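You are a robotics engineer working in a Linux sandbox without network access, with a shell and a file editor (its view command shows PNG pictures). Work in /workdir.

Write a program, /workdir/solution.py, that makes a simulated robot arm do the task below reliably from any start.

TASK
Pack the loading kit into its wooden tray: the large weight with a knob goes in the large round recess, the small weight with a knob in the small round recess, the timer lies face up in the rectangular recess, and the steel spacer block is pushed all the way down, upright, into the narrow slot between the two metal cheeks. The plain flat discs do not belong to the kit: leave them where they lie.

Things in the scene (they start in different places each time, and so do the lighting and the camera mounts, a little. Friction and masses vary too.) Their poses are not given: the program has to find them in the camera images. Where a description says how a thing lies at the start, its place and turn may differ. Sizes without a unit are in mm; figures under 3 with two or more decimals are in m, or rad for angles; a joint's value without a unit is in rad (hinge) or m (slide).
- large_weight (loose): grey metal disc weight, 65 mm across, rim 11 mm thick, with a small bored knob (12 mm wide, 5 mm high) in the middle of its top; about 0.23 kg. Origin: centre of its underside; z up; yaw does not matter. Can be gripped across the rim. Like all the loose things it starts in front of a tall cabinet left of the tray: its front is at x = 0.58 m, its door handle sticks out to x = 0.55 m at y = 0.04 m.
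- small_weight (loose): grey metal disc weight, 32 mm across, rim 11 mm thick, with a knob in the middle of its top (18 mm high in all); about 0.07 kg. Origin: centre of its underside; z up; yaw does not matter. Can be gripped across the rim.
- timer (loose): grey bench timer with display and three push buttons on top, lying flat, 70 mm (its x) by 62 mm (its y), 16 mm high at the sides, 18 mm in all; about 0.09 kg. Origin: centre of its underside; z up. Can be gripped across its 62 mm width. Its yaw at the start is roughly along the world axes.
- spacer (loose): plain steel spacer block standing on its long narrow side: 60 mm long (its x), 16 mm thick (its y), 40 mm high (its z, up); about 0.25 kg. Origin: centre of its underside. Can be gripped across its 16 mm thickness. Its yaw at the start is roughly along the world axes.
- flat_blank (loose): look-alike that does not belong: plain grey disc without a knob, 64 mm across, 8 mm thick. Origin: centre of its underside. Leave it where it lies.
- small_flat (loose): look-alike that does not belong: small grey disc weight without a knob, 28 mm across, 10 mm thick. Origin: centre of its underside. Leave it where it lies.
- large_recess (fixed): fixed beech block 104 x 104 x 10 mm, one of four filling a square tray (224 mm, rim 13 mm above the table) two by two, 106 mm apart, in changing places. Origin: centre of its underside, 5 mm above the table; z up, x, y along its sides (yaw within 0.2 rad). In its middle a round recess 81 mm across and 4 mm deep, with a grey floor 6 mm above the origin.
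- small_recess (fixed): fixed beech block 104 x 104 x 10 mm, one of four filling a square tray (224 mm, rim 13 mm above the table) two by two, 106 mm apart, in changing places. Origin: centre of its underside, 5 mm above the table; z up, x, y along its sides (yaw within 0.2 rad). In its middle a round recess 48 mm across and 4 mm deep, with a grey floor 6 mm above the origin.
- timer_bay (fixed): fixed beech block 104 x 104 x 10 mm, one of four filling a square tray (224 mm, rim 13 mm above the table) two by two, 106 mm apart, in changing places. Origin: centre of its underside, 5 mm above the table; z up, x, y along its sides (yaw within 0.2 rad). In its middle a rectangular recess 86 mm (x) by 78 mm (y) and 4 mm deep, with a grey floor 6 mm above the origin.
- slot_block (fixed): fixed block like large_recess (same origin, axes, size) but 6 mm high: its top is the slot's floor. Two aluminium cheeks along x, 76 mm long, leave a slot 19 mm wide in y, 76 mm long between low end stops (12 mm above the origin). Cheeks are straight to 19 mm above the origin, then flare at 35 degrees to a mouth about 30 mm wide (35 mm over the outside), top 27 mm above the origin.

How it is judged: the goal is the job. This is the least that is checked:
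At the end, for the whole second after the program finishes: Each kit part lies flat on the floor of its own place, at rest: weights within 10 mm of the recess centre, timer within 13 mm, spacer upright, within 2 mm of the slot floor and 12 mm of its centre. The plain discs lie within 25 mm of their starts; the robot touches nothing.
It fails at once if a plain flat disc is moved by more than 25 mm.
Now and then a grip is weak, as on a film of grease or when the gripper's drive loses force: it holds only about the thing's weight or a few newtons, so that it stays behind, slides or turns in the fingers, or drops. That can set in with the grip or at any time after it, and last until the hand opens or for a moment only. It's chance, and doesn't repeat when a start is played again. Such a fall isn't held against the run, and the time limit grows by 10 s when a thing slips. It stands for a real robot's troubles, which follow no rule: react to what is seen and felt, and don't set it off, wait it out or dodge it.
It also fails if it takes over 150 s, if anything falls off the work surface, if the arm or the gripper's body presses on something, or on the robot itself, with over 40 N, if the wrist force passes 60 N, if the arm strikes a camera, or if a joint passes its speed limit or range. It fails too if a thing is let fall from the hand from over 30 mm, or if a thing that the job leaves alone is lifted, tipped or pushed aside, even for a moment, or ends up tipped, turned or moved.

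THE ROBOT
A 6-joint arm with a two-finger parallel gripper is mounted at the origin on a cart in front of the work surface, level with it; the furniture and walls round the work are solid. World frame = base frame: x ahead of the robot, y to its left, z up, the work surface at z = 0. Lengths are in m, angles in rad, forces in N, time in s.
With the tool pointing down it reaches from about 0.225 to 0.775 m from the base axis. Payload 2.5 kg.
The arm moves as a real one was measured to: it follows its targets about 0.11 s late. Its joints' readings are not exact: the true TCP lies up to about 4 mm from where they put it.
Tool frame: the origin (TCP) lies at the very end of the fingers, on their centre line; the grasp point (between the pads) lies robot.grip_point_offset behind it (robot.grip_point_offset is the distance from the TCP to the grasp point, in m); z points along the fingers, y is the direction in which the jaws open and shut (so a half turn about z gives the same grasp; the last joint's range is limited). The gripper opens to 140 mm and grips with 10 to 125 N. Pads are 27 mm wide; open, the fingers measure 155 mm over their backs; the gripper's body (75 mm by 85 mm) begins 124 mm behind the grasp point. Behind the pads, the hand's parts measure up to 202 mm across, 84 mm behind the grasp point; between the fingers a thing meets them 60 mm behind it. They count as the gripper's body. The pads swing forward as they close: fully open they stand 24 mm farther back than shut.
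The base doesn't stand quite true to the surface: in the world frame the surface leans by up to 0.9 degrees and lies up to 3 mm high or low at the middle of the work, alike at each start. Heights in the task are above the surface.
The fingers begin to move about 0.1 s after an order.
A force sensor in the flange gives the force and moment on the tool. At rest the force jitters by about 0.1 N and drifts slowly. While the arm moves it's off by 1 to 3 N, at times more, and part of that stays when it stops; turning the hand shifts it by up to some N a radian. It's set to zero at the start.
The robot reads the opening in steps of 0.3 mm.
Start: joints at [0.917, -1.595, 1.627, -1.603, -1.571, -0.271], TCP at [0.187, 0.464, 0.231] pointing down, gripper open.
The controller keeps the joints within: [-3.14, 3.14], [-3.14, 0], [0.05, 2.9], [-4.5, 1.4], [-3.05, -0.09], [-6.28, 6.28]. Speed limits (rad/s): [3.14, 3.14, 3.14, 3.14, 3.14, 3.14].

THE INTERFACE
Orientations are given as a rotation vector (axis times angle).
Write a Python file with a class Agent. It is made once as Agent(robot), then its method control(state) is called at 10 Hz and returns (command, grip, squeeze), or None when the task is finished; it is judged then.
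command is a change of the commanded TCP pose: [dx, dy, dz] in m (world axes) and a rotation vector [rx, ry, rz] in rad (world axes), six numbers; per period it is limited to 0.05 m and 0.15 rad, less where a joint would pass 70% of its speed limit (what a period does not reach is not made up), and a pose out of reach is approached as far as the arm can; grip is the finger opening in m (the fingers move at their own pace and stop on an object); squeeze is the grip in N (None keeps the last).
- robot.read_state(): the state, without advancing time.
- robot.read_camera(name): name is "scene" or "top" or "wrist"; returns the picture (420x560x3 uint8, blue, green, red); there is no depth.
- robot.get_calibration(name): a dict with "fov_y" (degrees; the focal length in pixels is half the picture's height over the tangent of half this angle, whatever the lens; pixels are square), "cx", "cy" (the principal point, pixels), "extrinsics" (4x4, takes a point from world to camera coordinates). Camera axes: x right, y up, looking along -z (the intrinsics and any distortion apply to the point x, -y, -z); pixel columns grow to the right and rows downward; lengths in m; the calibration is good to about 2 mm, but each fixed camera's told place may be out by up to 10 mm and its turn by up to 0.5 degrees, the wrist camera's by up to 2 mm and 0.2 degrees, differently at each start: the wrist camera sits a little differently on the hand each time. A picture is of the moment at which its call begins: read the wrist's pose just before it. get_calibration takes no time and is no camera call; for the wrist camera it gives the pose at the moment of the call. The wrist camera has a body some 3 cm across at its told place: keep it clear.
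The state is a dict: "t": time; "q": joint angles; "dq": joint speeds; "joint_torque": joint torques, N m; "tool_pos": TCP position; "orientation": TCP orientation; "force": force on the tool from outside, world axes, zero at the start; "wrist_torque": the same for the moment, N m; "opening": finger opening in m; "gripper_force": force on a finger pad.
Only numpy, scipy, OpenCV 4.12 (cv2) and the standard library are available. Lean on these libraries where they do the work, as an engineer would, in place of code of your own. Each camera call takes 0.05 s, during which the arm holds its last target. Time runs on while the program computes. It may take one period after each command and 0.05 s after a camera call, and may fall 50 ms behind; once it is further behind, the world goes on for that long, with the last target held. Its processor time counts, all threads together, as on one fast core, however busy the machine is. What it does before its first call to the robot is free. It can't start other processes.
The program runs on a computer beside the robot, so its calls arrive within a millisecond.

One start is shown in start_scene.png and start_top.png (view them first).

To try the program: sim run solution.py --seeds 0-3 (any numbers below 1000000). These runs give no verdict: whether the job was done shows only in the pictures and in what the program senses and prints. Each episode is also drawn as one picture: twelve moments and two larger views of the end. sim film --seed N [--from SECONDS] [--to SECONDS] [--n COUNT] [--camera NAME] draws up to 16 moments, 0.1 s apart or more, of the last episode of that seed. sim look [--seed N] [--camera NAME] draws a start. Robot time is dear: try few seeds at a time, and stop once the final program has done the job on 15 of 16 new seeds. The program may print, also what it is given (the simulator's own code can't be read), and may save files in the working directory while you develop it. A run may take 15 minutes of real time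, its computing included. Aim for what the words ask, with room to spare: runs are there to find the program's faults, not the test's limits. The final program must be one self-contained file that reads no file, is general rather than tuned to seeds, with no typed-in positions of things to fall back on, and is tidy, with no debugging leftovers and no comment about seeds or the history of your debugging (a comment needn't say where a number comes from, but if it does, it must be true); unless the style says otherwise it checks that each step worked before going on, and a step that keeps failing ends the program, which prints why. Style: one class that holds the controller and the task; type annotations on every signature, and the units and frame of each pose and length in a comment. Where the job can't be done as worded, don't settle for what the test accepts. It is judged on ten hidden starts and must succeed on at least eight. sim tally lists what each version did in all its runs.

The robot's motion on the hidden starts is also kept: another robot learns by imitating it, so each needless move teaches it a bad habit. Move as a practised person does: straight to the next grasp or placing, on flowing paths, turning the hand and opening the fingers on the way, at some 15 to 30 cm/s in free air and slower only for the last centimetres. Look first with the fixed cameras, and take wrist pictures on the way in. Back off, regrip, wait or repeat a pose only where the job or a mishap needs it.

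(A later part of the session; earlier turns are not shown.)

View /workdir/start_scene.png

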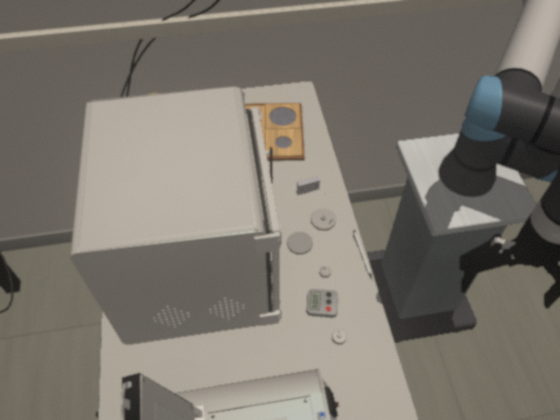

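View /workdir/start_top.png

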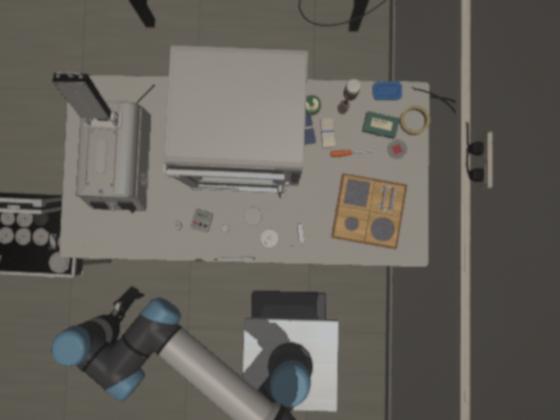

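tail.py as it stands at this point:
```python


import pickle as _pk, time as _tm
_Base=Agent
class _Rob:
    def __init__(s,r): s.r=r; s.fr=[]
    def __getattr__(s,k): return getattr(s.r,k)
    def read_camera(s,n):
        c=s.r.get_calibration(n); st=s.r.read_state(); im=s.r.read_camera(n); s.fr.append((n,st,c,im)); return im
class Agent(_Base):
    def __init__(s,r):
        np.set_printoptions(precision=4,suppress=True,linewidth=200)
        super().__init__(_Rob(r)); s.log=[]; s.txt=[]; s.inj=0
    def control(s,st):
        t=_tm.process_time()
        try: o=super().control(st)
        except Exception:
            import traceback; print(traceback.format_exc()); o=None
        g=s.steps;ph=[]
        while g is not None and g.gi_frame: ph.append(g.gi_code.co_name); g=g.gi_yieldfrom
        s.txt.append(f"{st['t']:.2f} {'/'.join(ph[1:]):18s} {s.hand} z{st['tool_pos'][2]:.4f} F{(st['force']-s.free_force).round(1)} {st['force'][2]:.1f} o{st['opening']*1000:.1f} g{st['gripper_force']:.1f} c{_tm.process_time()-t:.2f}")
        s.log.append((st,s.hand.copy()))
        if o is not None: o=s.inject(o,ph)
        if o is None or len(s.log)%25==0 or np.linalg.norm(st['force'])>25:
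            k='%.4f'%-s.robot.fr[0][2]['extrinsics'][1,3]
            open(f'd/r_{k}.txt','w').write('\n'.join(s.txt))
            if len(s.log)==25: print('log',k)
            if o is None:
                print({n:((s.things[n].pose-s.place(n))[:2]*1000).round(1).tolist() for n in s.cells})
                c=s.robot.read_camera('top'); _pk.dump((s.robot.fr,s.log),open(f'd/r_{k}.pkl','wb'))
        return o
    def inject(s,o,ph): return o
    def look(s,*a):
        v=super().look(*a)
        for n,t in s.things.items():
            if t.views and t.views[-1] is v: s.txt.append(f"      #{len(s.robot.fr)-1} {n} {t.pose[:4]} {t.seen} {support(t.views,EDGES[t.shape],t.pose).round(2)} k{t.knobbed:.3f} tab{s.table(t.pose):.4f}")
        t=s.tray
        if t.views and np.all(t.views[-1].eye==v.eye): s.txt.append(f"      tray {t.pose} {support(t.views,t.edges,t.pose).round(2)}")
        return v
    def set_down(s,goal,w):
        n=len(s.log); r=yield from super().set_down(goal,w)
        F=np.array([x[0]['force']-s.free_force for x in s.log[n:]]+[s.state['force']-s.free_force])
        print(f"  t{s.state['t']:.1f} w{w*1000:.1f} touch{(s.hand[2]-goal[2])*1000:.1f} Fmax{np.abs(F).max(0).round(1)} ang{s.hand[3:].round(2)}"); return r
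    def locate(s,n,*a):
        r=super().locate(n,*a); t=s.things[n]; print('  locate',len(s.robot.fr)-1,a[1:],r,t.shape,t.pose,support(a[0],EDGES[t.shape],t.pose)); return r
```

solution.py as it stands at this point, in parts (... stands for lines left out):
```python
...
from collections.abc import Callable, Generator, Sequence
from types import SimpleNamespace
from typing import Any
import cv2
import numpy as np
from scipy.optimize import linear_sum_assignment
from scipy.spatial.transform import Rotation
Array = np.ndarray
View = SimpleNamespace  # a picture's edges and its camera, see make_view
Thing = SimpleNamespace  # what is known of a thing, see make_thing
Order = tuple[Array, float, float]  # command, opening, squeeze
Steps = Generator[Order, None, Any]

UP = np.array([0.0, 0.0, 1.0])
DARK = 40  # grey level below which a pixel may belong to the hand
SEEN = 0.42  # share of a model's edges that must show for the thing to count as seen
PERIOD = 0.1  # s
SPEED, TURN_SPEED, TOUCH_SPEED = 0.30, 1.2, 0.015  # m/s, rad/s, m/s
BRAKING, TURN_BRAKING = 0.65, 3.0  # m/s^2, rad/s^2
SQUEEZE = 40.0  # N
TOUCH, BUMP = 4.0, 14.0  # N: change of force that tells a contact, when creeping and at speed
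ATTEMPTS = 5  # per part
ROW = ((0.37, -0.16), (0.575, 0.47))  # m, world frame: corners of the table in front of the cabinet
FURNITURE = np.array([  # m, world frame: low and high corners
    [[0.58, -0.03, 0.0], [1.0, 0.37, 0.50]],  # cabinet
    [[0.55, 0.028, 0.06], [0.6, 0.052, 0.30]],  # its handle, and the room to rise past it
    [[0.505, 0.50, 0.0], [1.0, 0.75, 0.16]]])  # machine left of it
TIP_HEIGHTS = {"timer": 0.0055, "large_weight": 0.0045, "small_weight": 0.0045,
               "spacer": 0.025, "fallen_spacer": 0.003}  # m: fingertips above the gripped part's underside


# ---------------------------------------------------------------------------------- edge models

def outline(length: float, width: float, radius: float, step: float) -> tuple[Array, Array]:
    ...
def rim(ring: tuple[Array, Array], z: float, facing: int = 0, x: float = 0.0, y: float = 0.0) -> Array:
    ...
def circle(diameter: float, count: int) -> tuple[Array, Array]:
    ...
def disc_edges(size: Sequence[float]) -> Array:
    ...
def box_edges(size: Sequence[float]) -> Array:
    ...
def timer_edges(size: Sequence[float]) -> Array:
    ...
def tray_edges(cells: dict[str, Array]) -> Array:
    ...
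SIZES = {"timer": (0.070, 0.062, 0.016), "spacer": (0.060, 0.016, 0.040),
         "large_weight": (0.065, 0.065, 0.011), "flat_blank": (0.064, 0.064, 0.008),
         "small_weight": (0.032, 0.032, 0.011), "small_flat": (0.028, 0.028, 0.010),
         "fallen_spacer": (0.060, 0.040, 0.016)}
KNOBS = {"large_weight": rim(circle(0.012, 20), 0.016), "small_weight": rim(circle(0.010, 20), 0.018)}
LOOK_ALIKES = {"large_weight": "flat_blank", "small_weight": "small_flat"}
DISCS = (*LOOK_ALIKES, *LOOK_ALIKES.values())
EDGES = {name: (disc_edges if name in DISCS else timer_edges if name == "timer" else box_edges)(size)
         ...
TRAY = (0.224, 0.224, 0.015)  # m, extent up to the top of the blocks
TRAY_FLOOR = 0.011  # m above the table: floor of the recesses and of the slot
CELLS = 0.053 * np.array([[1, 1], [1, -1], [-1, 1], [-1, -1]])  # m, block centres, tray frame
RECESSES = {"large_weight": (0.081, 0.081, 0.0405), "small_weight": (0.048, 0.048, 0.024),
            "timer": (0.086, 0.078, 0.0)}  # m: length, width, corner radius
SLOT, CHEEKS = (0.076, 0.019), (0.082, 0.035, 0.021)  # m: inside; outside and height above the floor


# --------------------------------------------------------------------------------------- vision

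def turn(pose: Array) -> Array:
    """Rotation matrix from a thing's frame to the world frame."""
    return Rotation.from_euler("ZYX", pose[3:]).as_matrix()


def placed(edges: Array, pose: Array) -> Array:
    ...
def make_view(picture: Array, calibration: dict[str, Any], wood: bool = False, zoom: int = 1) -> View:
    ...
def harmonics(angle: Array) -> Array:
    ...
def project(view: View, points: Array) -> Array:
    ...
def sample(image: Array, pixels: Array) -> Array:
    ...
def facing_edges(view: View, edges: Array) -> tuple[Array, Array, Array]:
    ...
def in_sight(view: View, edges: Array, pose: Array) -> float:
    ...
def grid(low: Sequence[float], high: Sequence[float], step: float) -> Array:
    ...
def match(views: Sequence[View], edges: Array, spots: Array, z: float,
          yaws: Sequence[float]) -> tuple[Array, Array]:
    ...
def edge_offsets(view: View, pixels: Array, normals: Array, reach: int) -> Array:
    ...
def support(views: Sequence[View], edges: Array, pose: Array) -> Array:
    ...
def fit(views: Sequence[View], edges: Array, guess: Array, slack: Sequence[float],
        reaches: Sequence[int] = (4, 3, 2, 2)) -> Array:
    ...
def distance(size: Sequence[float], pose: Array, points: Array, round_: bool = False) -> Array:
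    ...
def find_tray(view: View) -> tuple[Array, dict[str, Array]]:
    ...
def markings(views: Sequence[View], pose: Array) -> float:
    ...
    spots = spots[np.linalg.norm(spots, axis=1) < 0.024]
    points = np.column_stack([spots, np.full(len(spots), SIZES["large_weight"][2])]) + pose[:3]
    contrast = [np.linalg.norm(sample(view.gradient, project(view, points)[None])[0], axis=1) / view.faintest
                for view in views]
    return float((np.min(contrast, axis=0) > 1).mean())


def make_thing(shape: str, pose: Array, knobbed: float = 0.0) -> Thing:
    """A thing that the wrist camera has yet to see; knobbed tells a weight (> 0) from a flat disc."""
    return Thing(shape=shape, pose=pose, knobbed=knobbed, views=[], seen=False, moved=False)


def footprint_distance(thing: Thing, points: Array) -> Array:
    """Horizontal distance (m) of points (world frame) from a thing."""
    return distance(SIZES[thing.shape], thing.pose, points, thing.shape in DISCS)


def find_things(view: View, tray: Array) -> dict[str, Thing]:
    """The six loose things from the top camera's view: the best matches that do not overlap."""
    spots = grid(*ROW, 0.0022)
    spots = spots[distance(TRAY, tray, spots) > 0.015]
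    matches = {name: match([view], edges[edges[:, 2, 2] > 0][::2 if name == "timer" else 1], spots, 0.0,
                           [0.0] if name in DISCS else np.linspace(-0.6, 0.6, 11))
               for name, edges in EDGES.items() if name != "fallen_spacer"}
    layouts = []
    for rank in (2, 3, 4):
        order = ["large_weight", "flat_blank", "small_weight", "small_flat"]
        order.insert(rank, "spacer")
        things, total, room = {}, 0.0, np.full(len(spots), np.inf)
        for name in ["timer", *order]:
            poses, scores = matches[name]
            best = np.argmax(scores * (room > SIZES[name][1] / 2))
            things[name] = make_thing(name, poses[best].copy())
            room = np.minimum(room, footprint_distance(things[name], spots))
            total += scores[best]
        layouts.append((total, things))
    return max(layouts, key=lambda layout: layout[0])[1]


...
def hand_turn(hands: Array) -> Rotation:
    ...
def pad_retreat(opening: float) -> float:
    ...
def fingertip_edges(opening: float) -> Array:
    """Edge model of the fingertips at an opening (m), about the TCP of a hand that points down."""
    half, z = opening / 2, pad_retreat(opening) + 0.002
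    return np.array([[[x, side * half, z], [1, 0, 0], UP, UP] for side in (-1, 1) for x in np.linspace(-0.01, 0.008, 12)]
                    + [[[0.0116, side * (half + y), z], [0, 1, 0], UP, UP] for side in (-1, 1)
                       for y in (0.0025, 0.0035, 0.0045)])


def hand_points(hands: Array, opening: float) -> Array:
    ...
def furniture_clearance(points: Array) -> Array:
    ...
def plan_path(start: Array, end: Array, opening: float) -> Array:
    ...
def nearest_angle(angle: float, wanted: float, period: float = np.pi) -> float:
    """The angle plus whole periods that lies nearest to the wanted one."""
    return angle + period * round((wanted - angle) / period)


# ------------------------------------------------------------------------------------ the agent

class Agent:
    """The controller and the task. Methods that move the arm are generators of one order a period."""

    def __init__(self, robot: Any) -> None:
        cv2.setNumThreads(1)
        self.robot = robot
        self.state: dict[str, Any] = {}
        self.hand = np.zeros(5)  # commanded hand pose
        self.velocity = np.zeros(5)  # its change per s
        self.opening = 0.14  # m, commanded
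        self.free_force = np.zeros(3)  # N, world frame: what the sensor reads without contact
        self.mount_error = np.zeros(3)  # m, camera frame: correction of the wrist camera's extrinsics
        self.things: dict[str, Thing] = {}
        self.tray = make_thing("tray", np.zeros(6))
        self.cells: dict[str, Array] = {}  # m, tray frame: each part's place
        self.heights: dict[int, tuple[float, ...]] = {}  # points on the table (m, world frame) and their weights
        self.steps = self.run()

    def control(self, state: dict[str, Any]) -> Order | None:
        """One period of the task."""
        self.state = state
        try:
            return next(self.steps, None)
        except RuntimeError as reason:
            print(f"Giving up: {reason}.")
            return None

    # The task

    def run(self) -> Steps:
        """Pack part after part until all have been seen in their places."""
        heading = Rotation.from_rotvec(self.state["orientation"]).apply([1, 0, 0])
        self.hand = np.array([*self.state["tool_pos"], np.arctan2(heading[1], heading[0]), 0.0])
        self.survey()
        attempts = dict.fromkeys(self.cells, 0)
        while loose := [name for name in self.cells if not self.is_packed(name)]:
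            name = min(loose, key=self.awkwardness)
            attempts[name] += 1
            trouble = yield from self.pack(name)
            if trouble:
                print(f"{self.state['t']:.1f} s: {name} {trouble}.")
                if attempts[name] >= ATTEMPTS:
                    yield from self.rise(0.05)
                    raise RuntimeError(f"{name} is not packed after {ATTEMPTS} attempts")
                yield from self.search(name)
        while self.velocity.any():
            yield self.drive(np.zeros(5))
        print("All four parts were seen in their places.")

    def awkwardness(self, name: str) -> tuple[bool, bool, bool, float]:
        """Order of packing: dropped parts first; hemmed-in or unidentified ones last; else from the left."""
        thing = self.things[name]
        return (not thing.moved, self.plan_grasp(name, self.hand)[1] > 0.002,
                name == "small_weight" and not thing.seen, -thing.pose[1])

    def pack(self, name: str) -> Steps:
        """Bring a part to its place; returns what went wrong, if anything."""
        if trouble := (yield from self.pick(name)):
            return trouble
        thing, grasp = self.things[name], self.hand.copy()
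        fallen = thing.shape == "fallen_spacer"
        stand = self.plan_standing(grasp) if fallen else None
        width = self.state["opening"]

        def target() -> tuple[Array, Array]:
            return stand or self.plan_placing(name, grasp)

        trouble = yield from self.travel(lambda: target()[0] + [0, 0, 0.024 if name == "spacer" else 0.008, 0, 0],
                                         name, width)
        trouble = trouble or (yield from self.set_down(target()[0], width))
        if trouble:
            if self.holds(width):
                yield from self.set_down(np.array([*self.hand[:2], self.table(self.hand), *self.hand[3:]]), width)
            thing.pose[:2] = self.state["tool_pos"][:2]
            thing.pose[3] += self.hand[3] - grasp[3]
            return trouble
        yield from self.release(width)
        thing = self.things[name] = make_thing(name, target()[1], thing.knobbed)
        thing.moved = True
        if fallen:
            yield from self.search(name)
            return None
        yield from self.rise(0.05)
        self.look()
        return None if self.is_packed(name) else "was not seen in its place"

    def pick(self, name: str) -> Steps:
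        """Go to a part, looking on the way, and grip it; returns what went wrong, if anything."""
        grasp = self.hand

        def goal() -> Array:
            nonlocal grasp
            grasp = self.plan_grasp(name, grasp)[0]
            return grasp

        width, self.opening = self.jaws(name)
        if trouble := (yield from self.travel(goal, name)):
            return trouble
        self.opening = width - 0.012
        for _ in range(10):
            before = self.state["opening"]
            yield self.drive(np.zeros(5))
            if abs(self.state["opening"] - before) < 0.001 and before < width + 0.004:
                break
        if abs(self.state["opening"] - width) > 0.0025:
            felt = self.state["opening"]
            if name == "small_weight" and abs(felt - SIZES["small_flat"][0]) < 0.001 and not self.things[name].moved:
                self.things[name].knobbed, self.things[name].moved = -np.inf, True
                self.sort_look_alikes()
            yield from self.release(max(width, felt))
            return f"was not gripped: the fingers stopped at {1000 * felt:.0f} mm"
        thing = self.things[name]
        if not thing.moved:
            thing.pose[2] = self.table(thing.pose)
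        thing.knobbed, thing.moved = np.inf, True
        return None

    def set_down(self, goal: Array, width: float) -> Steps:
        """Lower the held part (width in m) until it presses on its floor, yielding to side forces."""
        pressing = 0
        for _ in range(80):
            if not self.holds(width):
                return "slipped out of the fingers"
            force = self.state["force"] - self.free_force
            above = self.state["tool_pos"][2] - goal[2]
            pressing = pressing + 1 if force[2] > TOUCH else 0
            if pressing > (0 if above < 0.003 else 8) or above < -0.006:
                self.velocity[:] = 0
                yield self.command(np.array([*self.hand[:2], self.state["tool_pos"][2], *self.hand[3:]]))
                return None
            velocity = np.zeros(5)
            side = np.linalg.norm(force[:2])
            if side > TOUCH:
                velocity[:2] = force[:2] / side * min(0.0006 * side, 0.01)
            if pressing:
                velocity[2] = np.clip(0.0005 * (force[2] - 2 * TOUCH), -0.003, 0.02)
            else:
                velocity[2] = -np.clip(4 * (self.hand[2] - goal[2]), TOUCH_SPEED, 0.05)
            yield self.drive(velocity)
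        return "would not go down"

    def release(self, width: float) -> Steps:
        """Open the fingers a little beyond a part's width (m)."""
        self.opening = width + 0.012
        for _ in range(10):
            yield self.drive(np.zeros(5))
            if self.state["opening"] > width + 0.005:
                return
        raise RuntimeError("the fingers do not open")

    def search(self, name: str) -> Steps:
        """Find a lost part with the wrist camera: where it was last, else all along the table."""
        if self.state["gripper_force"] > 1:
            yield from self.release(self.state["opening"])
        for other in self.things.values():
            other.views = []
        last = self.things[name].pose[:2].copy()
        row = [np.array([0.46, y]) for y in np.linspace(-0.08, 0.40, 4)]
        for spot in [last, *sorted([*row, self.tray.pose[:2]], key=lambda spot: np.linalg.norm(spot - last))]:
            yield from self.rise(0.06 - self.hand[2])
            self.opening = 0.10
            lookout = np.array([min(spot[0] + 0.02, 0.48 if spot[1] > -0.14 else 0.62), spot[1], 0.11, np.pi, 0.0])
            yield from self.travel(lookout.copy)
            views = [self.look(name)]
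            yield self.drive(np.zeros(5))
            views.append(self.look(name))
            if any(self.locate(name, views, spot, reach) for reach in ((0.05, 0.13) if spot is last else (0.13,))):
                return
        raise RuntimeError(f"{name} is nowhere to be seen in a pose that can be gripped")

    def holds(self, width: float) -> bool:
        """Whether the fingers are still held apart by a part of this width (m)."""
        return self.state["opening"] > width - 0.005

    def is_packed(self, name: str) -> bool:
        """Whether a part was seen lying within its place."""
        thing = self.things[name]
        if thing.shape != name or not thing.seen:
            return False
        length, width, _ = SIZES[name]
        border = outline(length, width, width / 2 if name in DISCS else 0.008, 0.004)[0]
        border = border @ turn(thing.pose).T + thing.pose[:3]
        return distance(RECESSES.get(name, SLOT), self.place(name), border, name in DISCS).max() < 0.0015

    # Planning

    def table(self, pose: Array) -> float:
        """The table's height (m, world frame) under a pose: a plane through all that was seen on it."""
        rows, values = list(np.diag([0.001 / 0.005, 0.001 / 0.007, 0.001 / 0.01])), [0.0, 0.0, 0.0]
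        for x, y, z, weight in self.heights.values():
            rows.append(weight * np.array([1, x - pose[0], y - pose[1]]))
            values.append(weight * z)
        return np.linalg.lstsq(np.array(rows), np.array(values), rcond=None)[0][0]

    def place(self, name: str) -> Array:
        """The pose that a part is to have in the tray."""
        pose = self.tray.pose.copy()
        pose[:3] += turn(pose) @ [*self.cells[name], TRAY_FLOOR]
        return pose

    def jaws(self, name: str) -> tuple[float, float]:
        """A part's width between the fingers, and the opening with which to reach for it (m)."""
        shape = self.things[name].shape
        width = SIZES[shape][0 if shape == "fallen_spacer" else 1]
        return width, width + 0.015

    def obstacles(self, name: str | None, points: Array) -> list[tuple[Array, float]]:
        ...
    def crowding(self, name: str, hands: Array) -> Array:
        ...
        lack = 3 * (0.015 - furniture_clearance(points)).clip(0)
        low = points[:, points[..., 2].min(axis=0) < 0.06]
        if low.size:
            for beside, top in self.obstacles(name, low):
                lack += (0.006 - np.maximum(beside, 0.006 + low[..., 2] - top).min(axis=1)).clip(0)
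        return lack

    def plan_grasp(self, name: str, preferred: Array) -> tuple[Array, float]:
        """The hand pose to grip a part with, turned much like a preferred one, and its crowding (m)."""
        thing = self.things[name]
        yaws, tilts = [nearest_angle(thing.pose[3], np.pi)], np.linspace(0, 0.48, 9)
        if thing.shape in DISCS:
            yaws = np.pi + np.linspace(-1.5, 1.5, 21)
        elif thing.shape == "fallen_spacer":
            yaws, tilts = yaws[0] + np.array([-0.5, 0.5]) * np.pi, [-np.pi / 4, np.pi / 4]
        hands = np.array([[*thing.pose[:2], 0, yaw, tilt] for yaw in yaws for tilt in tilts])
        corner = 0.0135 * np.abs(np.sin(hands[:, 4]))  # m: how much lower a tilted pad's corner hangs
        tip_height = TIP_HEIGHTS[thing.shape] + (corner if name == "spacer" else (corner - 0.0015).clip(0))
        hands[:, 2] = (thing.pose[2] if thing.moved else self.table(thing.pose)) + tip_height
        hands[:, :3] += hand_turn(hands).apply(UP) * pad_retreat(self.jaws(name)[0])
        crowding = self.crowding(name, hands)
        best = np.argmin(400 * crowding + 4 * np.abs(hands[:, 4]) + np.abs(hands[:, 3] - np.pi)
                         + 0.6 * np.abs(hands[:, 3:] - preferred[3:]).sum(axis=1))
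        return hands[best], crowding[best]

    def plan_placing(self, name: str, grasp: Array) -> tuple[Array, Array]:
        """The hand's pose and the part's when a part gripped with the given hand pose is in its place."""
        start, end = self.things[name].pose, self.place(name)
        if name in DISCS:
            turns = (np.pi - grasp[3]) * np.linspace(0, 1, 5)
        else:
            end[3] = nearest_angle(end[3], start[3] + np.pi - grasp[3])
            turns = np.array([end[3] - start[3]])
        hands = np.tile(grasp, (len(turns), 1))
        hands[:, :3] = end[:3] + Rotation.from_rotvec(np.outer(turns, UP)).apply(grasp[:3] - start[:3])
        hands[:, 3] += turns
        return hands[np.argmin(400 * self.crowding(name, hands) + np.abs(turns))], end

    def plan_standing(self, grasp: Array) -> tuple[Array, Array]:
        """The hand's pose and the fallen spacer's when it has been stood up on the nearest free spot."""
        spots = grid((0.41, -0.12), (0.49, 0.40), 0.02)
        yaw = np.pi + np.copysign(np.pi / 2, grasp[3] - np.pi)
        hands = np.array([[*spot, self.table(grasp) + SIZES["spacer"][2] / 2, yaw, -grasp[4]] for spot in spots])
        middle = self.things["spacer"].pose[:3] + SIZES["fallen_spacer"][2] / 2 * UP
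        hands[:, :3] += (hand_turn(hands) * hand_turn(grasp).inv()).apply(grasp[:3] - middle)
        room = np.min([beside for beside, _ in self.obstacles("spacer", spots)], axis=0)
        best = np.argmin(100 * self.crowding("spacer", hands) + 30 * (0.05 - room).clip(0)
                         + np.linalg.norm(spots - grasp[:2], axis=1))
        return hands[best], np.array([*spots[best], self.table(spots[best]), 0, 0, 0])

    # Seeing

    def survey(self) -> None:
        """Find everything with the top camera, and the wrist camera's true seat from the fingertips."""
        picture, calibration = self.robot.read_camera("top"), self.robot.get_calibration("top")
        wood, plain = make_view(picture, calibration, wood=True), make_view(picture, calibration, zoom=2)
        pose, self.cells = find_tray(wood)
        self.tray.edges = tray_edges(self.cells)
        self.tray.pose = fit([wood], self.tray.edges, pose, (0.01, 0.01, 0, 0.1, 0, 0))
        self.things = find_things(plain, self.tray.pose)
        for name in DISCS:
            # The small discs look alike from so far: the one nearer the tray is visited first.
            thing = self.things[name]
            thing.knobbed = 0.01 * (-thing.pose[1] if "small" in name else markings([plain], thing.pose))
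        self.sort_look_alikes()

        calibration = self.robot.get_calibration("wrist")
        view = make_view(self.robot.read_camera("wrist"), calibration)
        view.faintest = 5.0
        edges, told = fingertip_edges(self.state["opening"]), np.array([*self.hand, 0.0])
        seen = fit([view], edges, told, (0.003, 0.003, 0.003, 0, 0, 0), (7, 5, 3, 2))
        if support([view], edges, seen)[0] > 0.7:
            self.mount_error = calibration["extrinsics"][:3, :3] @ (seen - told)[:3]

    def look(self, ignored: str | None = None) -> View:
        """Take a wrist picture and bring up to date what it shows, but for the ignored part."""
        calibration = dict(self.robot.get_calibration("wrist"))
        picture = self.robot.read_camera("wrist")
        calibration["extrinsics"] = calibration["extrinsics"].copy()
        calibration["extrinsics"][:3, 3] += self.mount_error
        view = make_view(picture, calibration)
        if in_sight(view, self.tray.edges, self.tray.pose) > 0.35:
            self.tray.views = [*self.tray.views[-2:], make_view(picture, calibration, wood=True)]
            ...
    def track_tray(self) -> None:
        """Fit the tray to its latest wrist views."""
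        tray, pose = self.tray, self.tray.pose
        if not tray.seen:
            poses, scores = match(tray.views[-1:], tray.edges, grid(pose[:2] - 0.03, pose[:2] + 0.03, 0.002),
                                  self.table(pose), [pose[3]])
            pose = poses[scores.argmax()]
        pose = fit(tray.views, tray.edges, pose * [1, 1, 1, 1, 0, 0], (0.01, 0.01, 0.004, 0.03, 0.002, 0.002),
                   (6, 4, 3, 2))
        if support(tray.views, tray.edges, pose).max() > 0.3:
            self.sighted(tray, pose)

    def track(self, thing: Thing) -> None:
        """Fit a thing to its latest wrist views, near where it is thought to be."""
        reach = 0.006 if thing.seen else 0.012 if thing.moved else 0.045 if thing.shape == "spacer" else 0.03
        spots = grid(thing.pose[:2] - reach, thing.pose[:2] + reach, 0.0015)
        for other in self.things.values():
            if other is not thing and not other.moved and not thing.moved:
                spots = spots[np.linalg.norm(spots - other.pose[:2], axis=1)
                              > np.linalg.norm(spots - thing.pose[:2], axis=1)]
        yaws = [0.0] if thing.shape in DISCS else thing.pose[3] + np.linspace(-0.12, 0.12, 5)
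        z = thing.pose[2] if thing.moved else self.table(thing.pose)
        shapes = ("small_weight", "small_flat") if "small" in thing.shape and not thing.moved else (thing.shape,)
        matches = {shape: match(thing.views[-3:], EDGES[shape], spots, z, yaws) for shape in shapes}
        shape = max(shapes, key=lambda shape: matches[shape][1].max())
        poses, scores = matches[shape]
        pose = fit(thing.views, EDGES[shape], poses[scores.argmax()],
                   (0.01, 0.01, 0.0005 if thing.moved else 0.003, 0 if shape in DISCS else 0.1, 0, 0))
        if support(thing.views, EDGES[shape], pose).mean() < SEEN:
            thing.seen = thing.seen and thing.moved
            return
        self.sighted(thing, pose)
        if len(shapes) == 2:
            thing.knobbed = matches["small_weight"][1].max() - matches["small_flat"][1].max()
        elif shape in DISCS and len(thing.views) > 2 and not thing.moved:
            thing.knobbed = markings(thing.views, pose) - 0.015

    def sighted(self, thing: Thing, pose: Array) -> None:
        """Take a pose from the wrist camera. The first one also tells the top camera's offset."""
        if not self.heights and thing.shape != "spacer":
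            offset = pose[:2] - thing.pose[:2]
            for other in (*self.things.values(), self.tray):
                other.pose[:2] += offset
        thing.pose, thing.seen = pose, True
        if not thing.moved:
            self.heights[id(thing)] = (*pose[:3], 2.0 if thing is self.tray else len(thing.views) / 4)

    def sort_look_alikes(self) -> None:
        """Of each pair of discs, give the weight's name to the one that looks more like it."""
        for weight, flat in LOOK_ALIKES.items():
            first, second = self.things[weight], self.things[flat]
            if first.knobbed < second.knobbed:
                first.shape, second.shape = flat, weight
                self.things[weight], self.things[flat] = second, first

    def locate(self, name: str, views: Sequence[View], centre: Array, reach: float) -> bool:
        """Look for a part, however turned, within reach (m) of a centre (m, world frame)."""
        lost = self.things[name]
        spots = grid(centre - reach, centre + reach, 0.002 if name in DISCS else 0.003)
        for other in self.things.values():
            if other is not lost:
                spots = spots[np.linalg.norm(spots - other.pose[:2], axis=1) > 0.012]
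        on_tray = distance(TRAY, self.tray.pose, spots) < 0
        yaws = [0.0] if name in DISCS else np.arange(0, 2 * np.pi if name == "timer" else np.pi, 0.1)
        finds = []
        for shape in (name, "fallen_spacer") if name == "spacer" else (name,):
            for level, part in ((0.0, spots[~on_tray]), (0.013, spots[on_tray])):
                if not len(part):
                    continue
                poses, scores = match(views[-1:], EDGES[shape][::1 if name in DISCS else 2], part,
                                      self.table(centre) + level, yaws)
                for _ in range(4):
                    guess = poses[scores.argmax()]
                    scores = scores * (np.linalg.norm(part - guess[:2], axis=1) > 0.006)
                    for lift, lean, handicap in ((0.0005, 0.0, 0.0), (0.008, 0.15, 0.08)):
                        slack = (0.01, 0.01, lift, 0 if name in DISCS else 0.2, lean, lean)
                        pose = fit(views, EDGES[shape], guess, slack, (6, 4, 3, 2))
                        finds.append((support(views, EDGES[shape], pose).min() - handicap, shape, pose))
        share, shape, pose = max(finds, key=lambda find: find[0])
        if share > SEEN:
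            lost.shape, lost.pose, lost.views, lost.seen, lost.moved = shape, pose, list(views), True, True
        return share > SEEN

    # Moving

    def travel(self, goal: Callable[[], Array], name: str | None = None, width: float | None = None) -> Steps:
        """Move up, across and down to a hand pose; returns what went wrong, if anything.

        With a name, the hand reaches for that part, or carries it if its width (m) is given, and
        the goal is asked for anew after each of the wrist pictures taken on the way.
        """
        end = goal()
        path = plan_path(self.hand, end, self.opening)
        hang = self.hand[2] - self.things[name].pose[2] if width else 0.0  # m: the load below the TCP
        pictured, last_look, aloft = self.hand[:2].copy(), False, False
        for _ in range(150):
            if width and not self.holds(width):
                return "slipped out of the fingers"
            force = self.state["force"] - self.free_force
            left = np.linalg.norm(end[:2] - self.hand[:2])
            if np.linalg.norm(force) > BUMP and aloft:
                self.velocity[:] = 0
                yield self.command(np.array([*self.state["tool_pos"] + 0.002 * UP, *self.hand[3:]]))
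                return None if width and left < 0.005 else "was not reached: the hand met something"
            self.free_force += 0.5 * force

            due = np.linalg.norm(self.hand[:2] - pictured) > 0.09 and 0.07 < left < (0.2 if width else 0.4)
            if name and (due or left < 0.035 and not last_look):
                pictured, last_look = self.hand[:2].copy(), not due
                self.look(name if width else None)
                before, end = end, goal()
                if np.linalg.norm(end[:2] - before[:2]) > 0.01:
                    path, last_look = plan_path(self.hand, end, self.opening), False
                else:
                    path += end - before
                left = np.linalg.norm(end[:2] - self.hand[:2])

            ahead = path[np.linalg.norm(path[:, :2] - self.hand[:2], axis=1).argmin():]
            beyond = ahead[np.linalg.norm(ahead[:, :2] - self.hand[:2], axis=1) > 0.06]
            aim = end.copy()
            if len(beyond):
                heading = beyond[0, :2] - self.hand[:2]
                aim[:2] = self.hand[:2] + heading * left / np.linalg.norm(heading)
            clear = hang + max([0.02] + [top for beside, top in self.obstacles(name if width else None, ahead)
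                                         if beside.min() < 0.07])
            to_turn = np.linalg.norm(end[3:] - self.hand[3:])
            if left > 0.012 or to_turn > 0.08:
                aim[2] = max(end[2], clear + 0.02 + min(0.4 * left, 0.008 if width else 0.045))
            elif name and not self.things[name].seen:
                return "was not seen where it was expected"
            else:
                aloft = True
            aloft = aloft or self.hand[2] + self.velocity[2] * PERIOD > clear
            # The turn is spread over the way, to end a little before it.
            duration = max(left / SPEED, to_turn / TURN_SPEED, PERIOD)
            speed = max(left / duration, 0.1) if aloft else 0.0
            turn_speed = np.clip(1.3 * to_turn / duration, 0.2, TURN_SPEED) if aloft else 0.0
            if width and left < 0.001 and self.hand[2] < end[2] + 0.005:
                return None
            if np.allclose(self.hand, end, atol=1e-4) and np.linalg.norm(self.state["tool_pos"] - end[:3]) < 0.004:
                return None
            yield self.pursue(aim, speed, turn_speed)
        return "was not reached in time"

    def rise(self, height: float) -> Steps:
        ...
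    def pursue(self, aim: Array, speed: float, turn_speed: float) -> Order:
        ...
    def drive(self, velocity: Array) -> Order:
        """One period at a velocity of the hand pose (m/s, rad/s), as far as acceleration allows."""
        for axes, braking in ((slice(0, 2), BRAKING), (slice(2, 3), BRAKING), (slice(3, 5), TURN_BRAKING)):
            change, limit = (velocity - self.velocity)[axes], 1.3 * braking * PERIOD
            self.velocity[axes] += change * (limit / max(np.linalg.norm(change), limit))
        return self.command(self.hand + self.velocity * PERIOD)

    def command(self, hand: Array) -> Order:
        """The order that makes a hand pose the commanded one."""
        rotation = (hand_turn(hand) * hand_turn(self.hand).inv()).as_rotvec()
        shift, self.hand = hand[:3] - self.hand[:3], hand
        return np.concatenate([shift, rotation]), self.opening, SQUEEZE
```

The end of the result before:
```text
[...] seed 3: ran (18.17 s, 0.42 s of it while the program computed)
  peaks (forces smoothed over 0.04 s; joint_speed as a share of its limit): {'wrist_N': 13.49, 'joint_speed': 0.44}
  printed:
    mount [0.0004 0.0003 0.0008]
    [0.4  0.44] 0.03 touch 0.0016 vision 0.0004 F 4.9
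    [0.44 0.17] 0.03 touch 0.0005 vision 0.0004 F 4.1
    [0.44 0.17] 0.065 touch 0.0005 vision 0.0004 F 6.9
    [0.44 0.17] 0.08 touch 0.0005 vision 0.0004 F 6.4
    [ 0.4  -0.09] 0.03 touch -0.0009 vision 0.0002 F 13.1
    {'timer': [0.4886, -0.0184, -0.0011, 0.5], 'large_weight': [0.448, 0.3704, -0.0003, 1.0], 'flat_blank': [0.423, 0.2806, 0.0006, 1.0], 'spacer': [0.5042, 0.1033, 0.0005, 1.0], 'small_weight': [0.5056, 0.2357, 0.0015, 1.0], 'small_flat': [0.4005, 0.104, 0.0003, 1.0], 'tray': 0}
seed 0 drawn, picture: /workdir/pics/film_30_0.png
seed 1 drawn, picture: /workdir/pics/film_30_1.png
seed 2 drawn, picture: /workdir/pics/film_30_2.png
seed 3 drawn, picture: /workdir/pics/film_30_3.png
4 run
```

```bash
cd /workdir; cat > ed.py <<'E'
s=open('solution.py').read()
def rep(a,b,n=1):
    global s
    assert s.count(a)>=1 and (n==0 or s.count(a)==n),(s.count(a),a)
    s=s.replace(a,b)
def between(a,b,new):
    global s
    i=s.index(a); j=s.index(b,i); s=s[:i]+new+s[j:]
def save(): open('solution.py','w').write(s); open('dev.py','w').write(s+open('tail.py').read())
E
sed -i 's/def set_down(s,goal,w)/def set_down(s,goal,*a)/; s/super().set_down(goal,w)/super().set_down(goal,*a); w=s.state["opening"]/' tail.py
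cat ed.py - > e1.py <<'E'
rep("SPEED, TURN_SPEED, TOUCH_SPEED = 0.30, 1.2, 0.015","SPEED, TURN_SPEED, TOUCH_SPEED = 0.30, 1.2, 0.006")
rep("SQUEEZE = 40.0  # N","SQUEEZE = 20.0  # N: ample for the parts, yet a part that is set down hard slides in the fingers")
rep("TOUCH, BUMP = 4.0, 14.0","TOUCH, BUMP = 3.5, 12.0")
rep('''ROW = (''','''TABLE = (0.0018, -0.0045, 0.0045)  # its height a + b x + c y (m, world frame), measured by touch
ROW = (''')
rep('"large_weight": 0.0045, "small_weight": 0.0045','"large_weight": 0.005, "small_weight": 0.005')
rep("pad_retreat(opening) + 0.002\n","pad_retreat(opening) + 0.0027\n")
between("    def table(self","    def place(","")
rep("self.table(","table(",0)
rep('''def turn(pose''','''def table(place: Array) -> float:
    """The table's height (m, world frame) under a point or a pose."""
    return float(np.dot(TABLE, [1, *place[:2]]))


def turn(pose''')
between("        self.heights: dict","        self.steps","")
rep("views=[], seen=False, moved=False)","views=[], seen=False, moved=False,\n                 across=1,  # its axis along which the jaws close\n                 doubt=0.0)  # m: how far its height may be off")
between("    def pack(","    def search(",'''    def pack(self, name: str) -> Steps:
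        """Bring a part to its place, or a fallen spacer to a free spot; returns what went wrong, if anything."""
        if trouble := (yield from self.pick(name)):
            return trouble
        thing, grasp = self.things[name], self.hand.copy()
        interim = self.plan_standing(grasp) if thing.shape == "fallen_spacer" else None

        def target() -> tuple[Array, Thing]:
            return interim or self.plan_placing(name, grasp)

        hover = thing.doubt + (0.020 if name == "spacer" else 0.006)  # m above the floor
        trouble = yield from self.travel(lambda: target()[0] + [0, 0, hover, 0, 0], name, loaded=True)
        if trouble and self.holds():
            lowered = self.hand.copy()
            lowered[2] = table(lowered) + grasp[2] - thing.pose[2]
            yield from self.set_down(lowered, 0.03)
        trouble = trouble or (yield from self.set_down(target()[0], thing.doubt))
        if self.holds():
            yield from self.release(name)
        if trouble:
            thing.pose[:2] = self.state["tool_pos"][:2]
            return trouble
        self.things[name] = target()[1]
        if interim:
            yield from self.search(name)
            return None
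        yield from self.rise(0.05)
        self.look()
        return None if self.is_packed(name) else "was not seen in its place"

    def pick(self, name: str) -> Steps:
        """Go to a part, looking on the way, and grip it; returns what went wrong, if anything."""
        grasp = self.hand

        def goal() -> Array:
            nonlocal grasp
            grasp = self.plan_grasp(name, grasp)[0]
            return grasp + [0, 0, self.things[name].doubt, 0, 0]

        width, self.opening = self.jaws(name)
        if trouble := (yield from self.travel(goal, name)):
            return trouble
        while self.hand[2] > grasp[2] + 0.0005:
            if self.state["force"][2] - self.free_force[2] > TOUCH:
                yield self.halt(0.004)
                break
            yield self.drive(np.array([0, 0, -TOUCH_SPEED, 0, 0]))
        self.opening = width - 0.016
        for _ in range(10):
            yield self.drive(np.zeros(5))
            if not self.holds() or self.state["gripper_force"] > 0.5 and self.state["opening"] < width + 0.002:
                break
        self.things[name].moved = True
        if not width - 0.008 < (felt := self.state["opening"]) < width + 0.003:
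            yield from self.release(name)
            return f"was not gripped: the fingers stopped at {1000 * felt:.0f} mm"
        self.things[name].knobbed = np.inf
        return None

    def set_down(self, goal: Array, doubt: float) -> Steps:
        """Lower the held part until it presses on its floor, yielding to side forces.

        The goal is the hand pose at which that is expected, give or take a doubt (m) about its height.
        """
        pressing = 0
        for _ in range(80):
            if not self.holds():
                return "slipped out of the fingers"
            force = self.state["force"] - self.free_force
            above = self.state["tool_pos"][2] - goal[2]
            pressing += force[2] > TOUCH
            if force[2] > TOUCH and (above < 0.003 + doubt or pressing > 8) or above < -0.005 - doubt:
                yield self.halt(0.0002)
                return None
            velocity = np.zeros(5)
            if (side := np.linalg.norm(force[:2])) > TOUCH:
                velocity[:2] = force[:2] / side * min(0.0006 * side, 0.01)
            if force[2] > TOUCH:
                velocity[2] = np.clip(0.0003 * (force[2] - BUMP), -0.003, 0.02)
            else:
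                velocity[2] = -np.clip(6 * (self.hand[2] - goal[2] - doubt - 0.0015), TOUCH_SPEED,
                                       0.01 if pressing else 0.05)
            yield self.drive(velocity)
        return "would not go down"

    def release(self, name: str) -> Steps:
        """Open the fingers until they are clear of a part."""
        width, self.opening = self.jaws(name)
        for _ in range(10):
            yield self.drive(np.zeros(5))
            if self.state["opening"] > width + 0.005:
                return
        raise RuntimeError("the fingers do not open")

''')
rep('''        if self.state["gripper_force"] > 1:
            yield from self.release(self.state["opening"])
''','')
between("    def holds(","    def is_packed",'''    def holds(self) -> bool:
        """Whether something keeps the fingers from closing as far as they were told."""
        return self.state["opening"] > self.opening + 0.004

''')
between("        length, width, _ = SIZES[name]\n        border","    # Planning",'''        return distance(RECESSES.get(name, SLOT), self.place(name), border(thing), name in DISCS).max() < 0.0015

''')
rep('''def find_things(''','''def border(thing: Thing) -> Array:
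    """Points (m, world frame) round a thing's underside."""
    length, width, _ = SIZES[thing.shape]
    points = outline(length, width, width / 2 if thing.shape in DISCS else 0.008, 0.004)[0]
    return points @ turn(thing.pose).T + thing.pose[:3]


def find_things(''')
between("        shape = self.things[name].shape\n","        return width, width","        width = SIZES[self.things[name].shape][self.things[name].across]\n")
between("    def plan_grasp(","    # Seeing",'''    def plan_grasp(self, name: str, preferred: Array) -> tuple[Array, float]:
        """The hand pose to grip a part with, turned much like a preferred one, and its crowding (m).

        A fallen spacer is gripped by its ends at 45 degrees, so that a quarter turn stands it up.
        """
        thing = self.things[name]
        width, opening = self.jaws(name)
        yaws, tilts = [nearest_angle(thing.pose[3], np.pi)], np.linspace(0, 0.48, 9)
        if thing.shape in DISCS:
            yaws = np.pi + np.linspace(-1.5, 1.5, 21)
        elif thing.across == 0:
            yaws = [yaw for yaw in yaws[0] + np.array([-0.5, 0.5]) * np.pi if abs(yaw - np.pi) < 2.1]
            tilts = [-np.pi / 4, np.pi / 4] if thing.shape == "fallen_spacer" else tilts
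        hands = np.array([[*thing.pose[:3], yaw, tilt] for yaw in yaws for tilt in tilts])
        hands[:, :2] += turn(thing.pose)[:2, 2] * SIZES[thing.shape][2] / 2
        corner = 0.0135 * np.abs(np.sin(hands[:, 4]))  # m: how much lower a tilted pad's corner hangs
        hands[:, 2] += TIP_HEIGHTS[thing.shape] + (corner if name == "spacer" else (corner - 0.002).clip(0))
        hands[:, :3] += hand_turn(hands).apply(UP) * pad_retreat(width)
        crowding = self.crowding(name, hands)
        best = np.argmin(400 * crowding + 4 * np.abs(hands[:, 4]) + np.abs(hands[:, 3] - np.pi)
                         + 0.6 * np.abs(hands[:, 3:] - preferred[3:]).sum(axis=1))
        # The fingertips stay above whatever lies under them.
        points = hand_points(hands[[best]], opening)[0]
        hands[best, 2] += max(np.max(top + 0.002 - points[beside < 0.001, 2], initial=0.0)
                              for beside, top in self.obstacles(name, points))
        return hands[best], crowding[best]

    def plan_placing(self, name: str, grasp: Array) -> tuple[Array, Thing]:
        """The hand's pose, and the part, once a part gripped with the given hand pose is in its place."""
        start, end = self.things[name].pose, self.place(name)
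        if name in DISCS:
            turns = (np.pi - grasp[3]) * np.linspace(0, 1, 5)
        else:
            end[3] = nearest_angle(end[3], start[3] + np.pi - grasp[3])
            turns = np.array([end[3] - start[3]])
        hands = np.tile(grasp, (len(turns), 1))
        hands[:, :3] = end[:3] + Rotation.from_rotvec(np.outer(turns, UP)).apply(grasp[:3] - start[:3])
        hands[:, 3] += turns
        return hands[np.argmin(400 * self.crowding(name, hands) + np.abs(turns))], make_thing(name, end, moved=True)

    def plan_standing(self, grasp: Array) -> tuple[Array, Thing]:
        """The hand's pose, and the fallen spacer, once that is on the nearest free spot.

        Held by its ends, it is stood up there; otherwise it is laid there for a better grip.
        """
        thing = self.things["spacer"]
        shape, angles = "fallen_spacer", (np.pi, grasp[4])
        if thing.across == 0:
            shape, angles = "spacer", (np.pi + np.copysign(np.pi / 2, grasp[3] - np.pi), -grasp[4])
        spots = grid((0.41, -0.12), (0.47, 0.36), 0.02)
        hands = np.array([[*spot, table(spot) + SIZES[shape][2] / 2, *angles] for spot in spots])
        middle = thing.pose[:3] + SIZES[thing.shape][2] / 2 * UP
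        hands[:, :3] += (hand_turn(hands) * hand_turn(grasp).inv()).apply(grasp[:3] - middle)
        room = np.min([beside for beside, _ in self.obstacles("spacer", spots)], axis=0)
        best = np.argmin(100 * self.crowding("spacer", hands) + 30 * (0.055 - room).clip(0)
                         + np.linalg.norm(spots - grasp[:2], axis=1))
        return hands[best], make_thing(shape, np.array([*spots[best], table(spots[best]), 0, 0, 0]), moved=True)

    def choose_sides(self, name: str) -> None:
        """Decide across which of its axes a dropped part can best be gripped."""
        thing = self.things[name]
        crowding = []
        for thing.across in (0, 1):
            crowding.append(self.plan_grasp(name, self.hand)[1])
        if thing.shape == "timer" and crowding[0] < crowding[1] - 0.002:
            thing.across = 0
        if thing.shape == "fallen_spacer":
            ready = abs(np.sin(thing.pose[3])) < 0.5 and not thing.doubt
            thing.across = int(crowding[0] > crowding[1] + (0.002 if ready else -0.004))

''')
rep('''def make_thing(shape: str, pose: Array, knobbed: float = 0.0) -> Thing:
    """A thing that the wrist camera has yet to see; knobbed tells a weight (> 0) from a flat disc."""
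    return Thing(shape=shape, pose=pose, knobbed=knobbed, views=[], seen=False, moved=False,
''','''def make_thing(shape: str, pose: Array, moved: bool = False) -> Thing:
    """A thing that the wrist camera has yet to see, at its start or (moved) where the hand put it."""
    return Thing(shape=shape, pose=pose, moved=moved, views=[], seen=False,
                 knobbed=np.inf if moved else 0.0,  # evidence for a weight (> 0) or a flat disc (< 0)
''')
between("        pose = fit(tray.views","    def track(",'''        pose = fit(tray.views, tray.edges, pose, (0.01, 0.01, 0, 0.03, 0, 0), (6, 4, 3, 3))
        if support(tray.views, tray.edges, pose).max() > 0.3:
            self.sighted(tray, pose)

''')
rep('''        pose[:3] += turn(pose) @ [*self.cells[name], TRAY_FLOOR]
''','''        pose[:2] += turn(pose)[:2, :2] @ self.cells[name]
        pose[2] = table(pose) + TRAY_FLOOR
''')
rep("(0.01, 0.01, 0.0005 if thing.moved else 0.003, 0 if","(0.01, 0.01, 0, 0 if")
between("        if not self.heights","    def sort_look",'''        everything = (*self.things.values(), self.tray)
        if thing.shape != "spacer" and not any(other.seen or other.moved for other in everything):
            offset = pose[:2] - thing.pose[:2]
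            for other in everything:
                other.pose[:2] += offset
        thing.pose, thing.seen = pose, True

''')
between("                    for lift, lean, handicap","    # Moving",'''                    find = make_thing(shape, guess.copy(), moved=True)
                    for reaches in ((6, 4, 3), (4, 3, 2)):
                        self.settle(name, find)
                        lean = 0.15 if find.doubt else 0.0
                        find.pose = fit(views, EDGES[shape], find.pose,
                                        (0.01, 0.01, 0, 0 if name in DISCS else 0.2, lean, lean), reaches)
                    finds.append((support(views, EDGES[shape], find.pose).mean(), find))
        share, find = max(finds, key=lambda pair: pair[0])
        if share < SEEN:
            return False
        find.views, find.seen = list(views), True
        self.things[name] = find
        self.choose_sides(name)
        return True

    def settle(self, name: str, thing: Thing) -> None:
        """Give a dropped part the height at which it rests: on the table, on something, or against it."""
        floor, radius = table(thing.pose), SIZES[thing.shape][1] / 2
        heights = [(top - floor - 0.002) * radius / (radius + max(beside[0], 0.0))
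                   for beside, top in self.obstacles(name, np.vstack([thing.pose[:3], border(thing)]))
                   if beside.min() < -0.003]
        if distance(RECESSES.get(name, SLOT), self.place(name), border(thing), name in DISCS).max() < 0.003:
            heights = [TRAY_FLOOR]
        thing.pose[2], thing.pose[4:] = floor + max(heights, default=0.0), 0.0
        thing.doubt = 0.006 if heights else 0.0

''')
rep("name: str | None = None, width: float | None = None) -> Steps","name: str | None = None, loaded: bool = False) -> Steps")
rep("or carries it if its width (m) is given, and\n        the goal","or carries it (loaded), and\n        the goal")
i=s.index("    def travel("); j=s.index("    def rise(")
t=s[i:j].replace("self.holds(width)","self.holds()").replace("if width","if loaded")
t=t.replace('''                self.velocity[:] = 0
                yield self.command(np.array([*self.state["tool_pos"] + 0.002 * UP, *self.hand[3:]]))
''','''                yield self.halt(0.002)
''')
s=s[:i]+t+s[j:]
rep('''    def command(''','''    def halt(self, relief: float) -> Order:
        """Stop where the hand has really got to, higher by a relief (m)."""
        self.velocity[:] = 0
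        return self.command(np.array([*self.state["tool_pos"] + relief * UP, *self.hand[3:]]))

    def command(''')
save()
E
python3 e1.py && sim run dev.py --seeds 0-3
```

```text
seed 0: ran (2.55 s, 0.45 s of it while the program computed)
  peaks (forces smoothed over 0.04 s; joint_speed as a share of its limit): {'wrist_N': 2.7, 'joint_speed': 0.47}
  printed:
    Traceback (most recent call last):
      File "/workdir/dev.py", line 952, in control
        try: o=super().control(st)
               ~~~~~~~~~~~~~~~^^^^
      File "/workdir/dev.py", line 445, in control
        return next(self.steps, None)
      File "/workdir/dev.py", line 461, in run
        trouble = yield from self.pack(name)
                  ^^^^^^^^^^^^^^^^^^^^^^^^^^
      File "/workdir/dev.py", line 480, in pack
        if trouble := (yield from self.pick(name)):
                       ^^^^^^^^^^^^^^^^^^^^^^^^^^
      File "/workdir/dev.py", line 518, in pick
        if trouble := (yield from self.travel(goal, name)):
                       ^^^^^^^^^^^^^^^^^^^^^^^^^^^^^^^^^^
      File "/workdir/dev.py", line 868, in travel
        self.look(name if loaded else None)
        ~~~~~~~~~^^^^^^^^^^^^^^^^^^^^^^^^^^
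      File "/workdir/dev.py", line 972, in look
        if t.views and t.views[-1] is v: s.txt.append(f"      #{len(s.robot.fr)-1} {n} {t.pose[:4]} {t.seen} {support(t.views,EDGES[t.shape],t.pose).round(2)} k{t.knobbed:.3f} tab{s.table(t.pose):.4f}")
                                                                                                                                                                                    ^^^^^^^
    AttributeError: 'Agent' object has no attribute 'table'
    
    {'large_weight': [-84.4, 328.5], 'small_weight': [-12.7, 379.6], 'timer': [55.9, 690.7], 'spacer': [-33.4, 124.8]}
seed 1: ran (2.58 s, 0.38 s of it while the program computed)
  peaks (forces smoothed over 0.04 s; joint_speed as a share of its limit): {'wrist_N': 2.12, 'joint_speed': 0.45}
  printed:
    Traceback (most recent call last):
      File "/workdir/dev.py", line 952, in control
        try: o=super().control(st)
               ~~~~~~~~~~~~~~~^^^^
      File "/workdir/dev.py", line 445, in control
        return next(self.steps, None)
      File "/workdir/dev.py", line 461, in run
        trouble = yield from self.pack(name)
                  ^^^^^^^^^^^^^^^^^^^^^^^^^^
      File "/workdir/dev.py", line 480, in pack
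        if trouble := (yield from self.pick(name)):
                       ^^^^^^^^^^^^^^^^^^^^^^^^^^
      File "/workdir/dev.py", line 518, in pick
        if trouble := (yield from self.travel(goal, name)):
                       ^^^^^^^^^^^^^^^^^^^^^^^^^^^^^^^^^^
      File "/workdir/dev.py", line 868, in travel
        self.look(name if loaded else None)
        ~~~~~~~~~^^^^^^^^^^^^^^^^^^^^^^^^^^
      File "/workdir/dev.py", line 972, in look
        if t.views and t.views[-1] is v: s.txt.append(f"      #{len(s.robot.fr)-1} {n} {t.pose[:4]} {t.seen} {support(t.views,EDGES[t.shape],t.pose).round(2)} k{t.knobbed:.3f} tab{s.table(t.pose):.4f}")
                                                                                                                                                                                    ^^^^^^^
    AttributeError: 'Agent' object has no attribute 'table'
    
    {'large_weight': [28.6, 250.6], 'small_weight': [-118.8, 479.7], 'timer': [-47.6, 438.5], 'spacer': [-147.4, 665.8]}
seed 2: ran (2.51 s, 0.41 s of it while the program computed)
  peaks (forces smoothed over 0.04 s; joint_speed as a share of its limit): {'wrist_N': 2.9, 'joint_speed': 0.51}
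  printed:
    Traceback (most recent call last):
      File "/workdir/dev.py", line 952, in control
        try: o=super().control(st)
               ~~~~~~~~~~~~~~~^^^^
      File "/workdir/dev.py", line 445, in control
        return next(self.steps, None)
      File "/workdir/dev.py", line 461, in run
        trouble = yield from self.pack(name)
                  ^^^^^^^^^^^^^^^^^^^^^^^^^^
      File "/workdir/dev.py", line 480, in pack
        if trouble := (yield from self.pick(name)):
                       ^^^^^^^^^^^^^^^^^^^^^^^^^^
      File "/workdir/dev.py", line 518, in pick
        if trouble := (yield from self.travel(goal, name)):
                       ^^^^^^^^^^^^^^^^^^^^^^^^^^^^^^^^^^
      File "/workdir/dev.py", line 868, in travel
        self.look(name if loaded else None)
        ~~~~~~~~~^^^^^^^^^^^^^^^^^^^^^^^^^^
      File "/workdir/dev.py", line 972, in look
        if t.views and t.views[-1] is v: s.txt.append(f"      #{len(s.robot.fr)-1} {n} {t.pose[:4]} {t.seen} {support(t.views,EDGES[t.shape],t.pose).round(2)} k{t.knobbed:.3f} tab{s.table(t.pose):.4f}")
                                                                                                                                                                                    ^^^^^^^
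    AttributeError: 'Agent' object has no attribute 'table'
    
    {'large_weight': [32.9, 292.3], 'small_weight': [-123.3, 632.7], 'timer': [-71.7, 641.9], 'spacer': [17.7, 361.6]}
seed 3: ran (2.53 s, 0.42 s of it while the program computed)
  peaks (forces smoothed over 0.04 s; joint_speed as a share of its limit): {'wrist_N': 2.68, 'joint_speed': 0.48}
  printed:
    Traceback (most recent call last):
      File "/workdir/dev.py", line 952, in control
        try: o=super().control(st)
               ~~~~~~~~~~~~~~~^^^^
      File "/workdir/dev.py", line 445, in control
        return next(self.steps, None)
      File "/workdir/dev.py", line 461, in run
        trouble = yield from self.pack(name)
                  ^^^^^^^^^^^^^^^^^^^^^^^^^^
      File "/workdir/dev.py", line 480, in pack
        if trouble := (yield from self.pick(name)):
                       ^^^^^^^^^^^^^^^^^^^^^^^^^^
      File "/workdir/dev.py", line 518, in pick
        if trouble := (yield from self.travel(goal, name)):
                       ^^^^^^^^^^^^^^^^^^^^^^^^^^^^^^^^^^
      File "/workdir/dev.py", line 868, in travel
        self.look(name if loaded else None)
        ~~~~~~~~~^^^^^^^^^^^^^^^^^^^^^^^^^^
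      File "/workdir/dev.py", line 972, in look
        if t.views and t.views[-1] is v: s.txt.append(f"      #{len(s.robot.fr)-1} {n} {t.pose[:4]} {t.seen} {support(t.views,EDGES[t.shape],t.pose).round(2)} k{t.knobbed:.3f} tab{s.table(t.pose):.4f}")
                                                                                                                                                                                    ^^^^^^^
    AttributeError: 'Agent' object has no attribute 'table'
    
    {'large_weight': [-146.6, 584.4], 'small_weight': [18.3, 452.1], 'timer': [-112.7, 303.1], 'spacer': [10.8, 432.1]}
seed 0 drawn, picture: /workdir/pics/film_34_0.png
seed 1 drawn, picture: /workdir/pics/film_34_1.png
seed 2 drawn, picture: /workdir/pics/film_34_2.png
seed 3 drawn, picture: /workdir/pics/film_34_3.png
4 run
```

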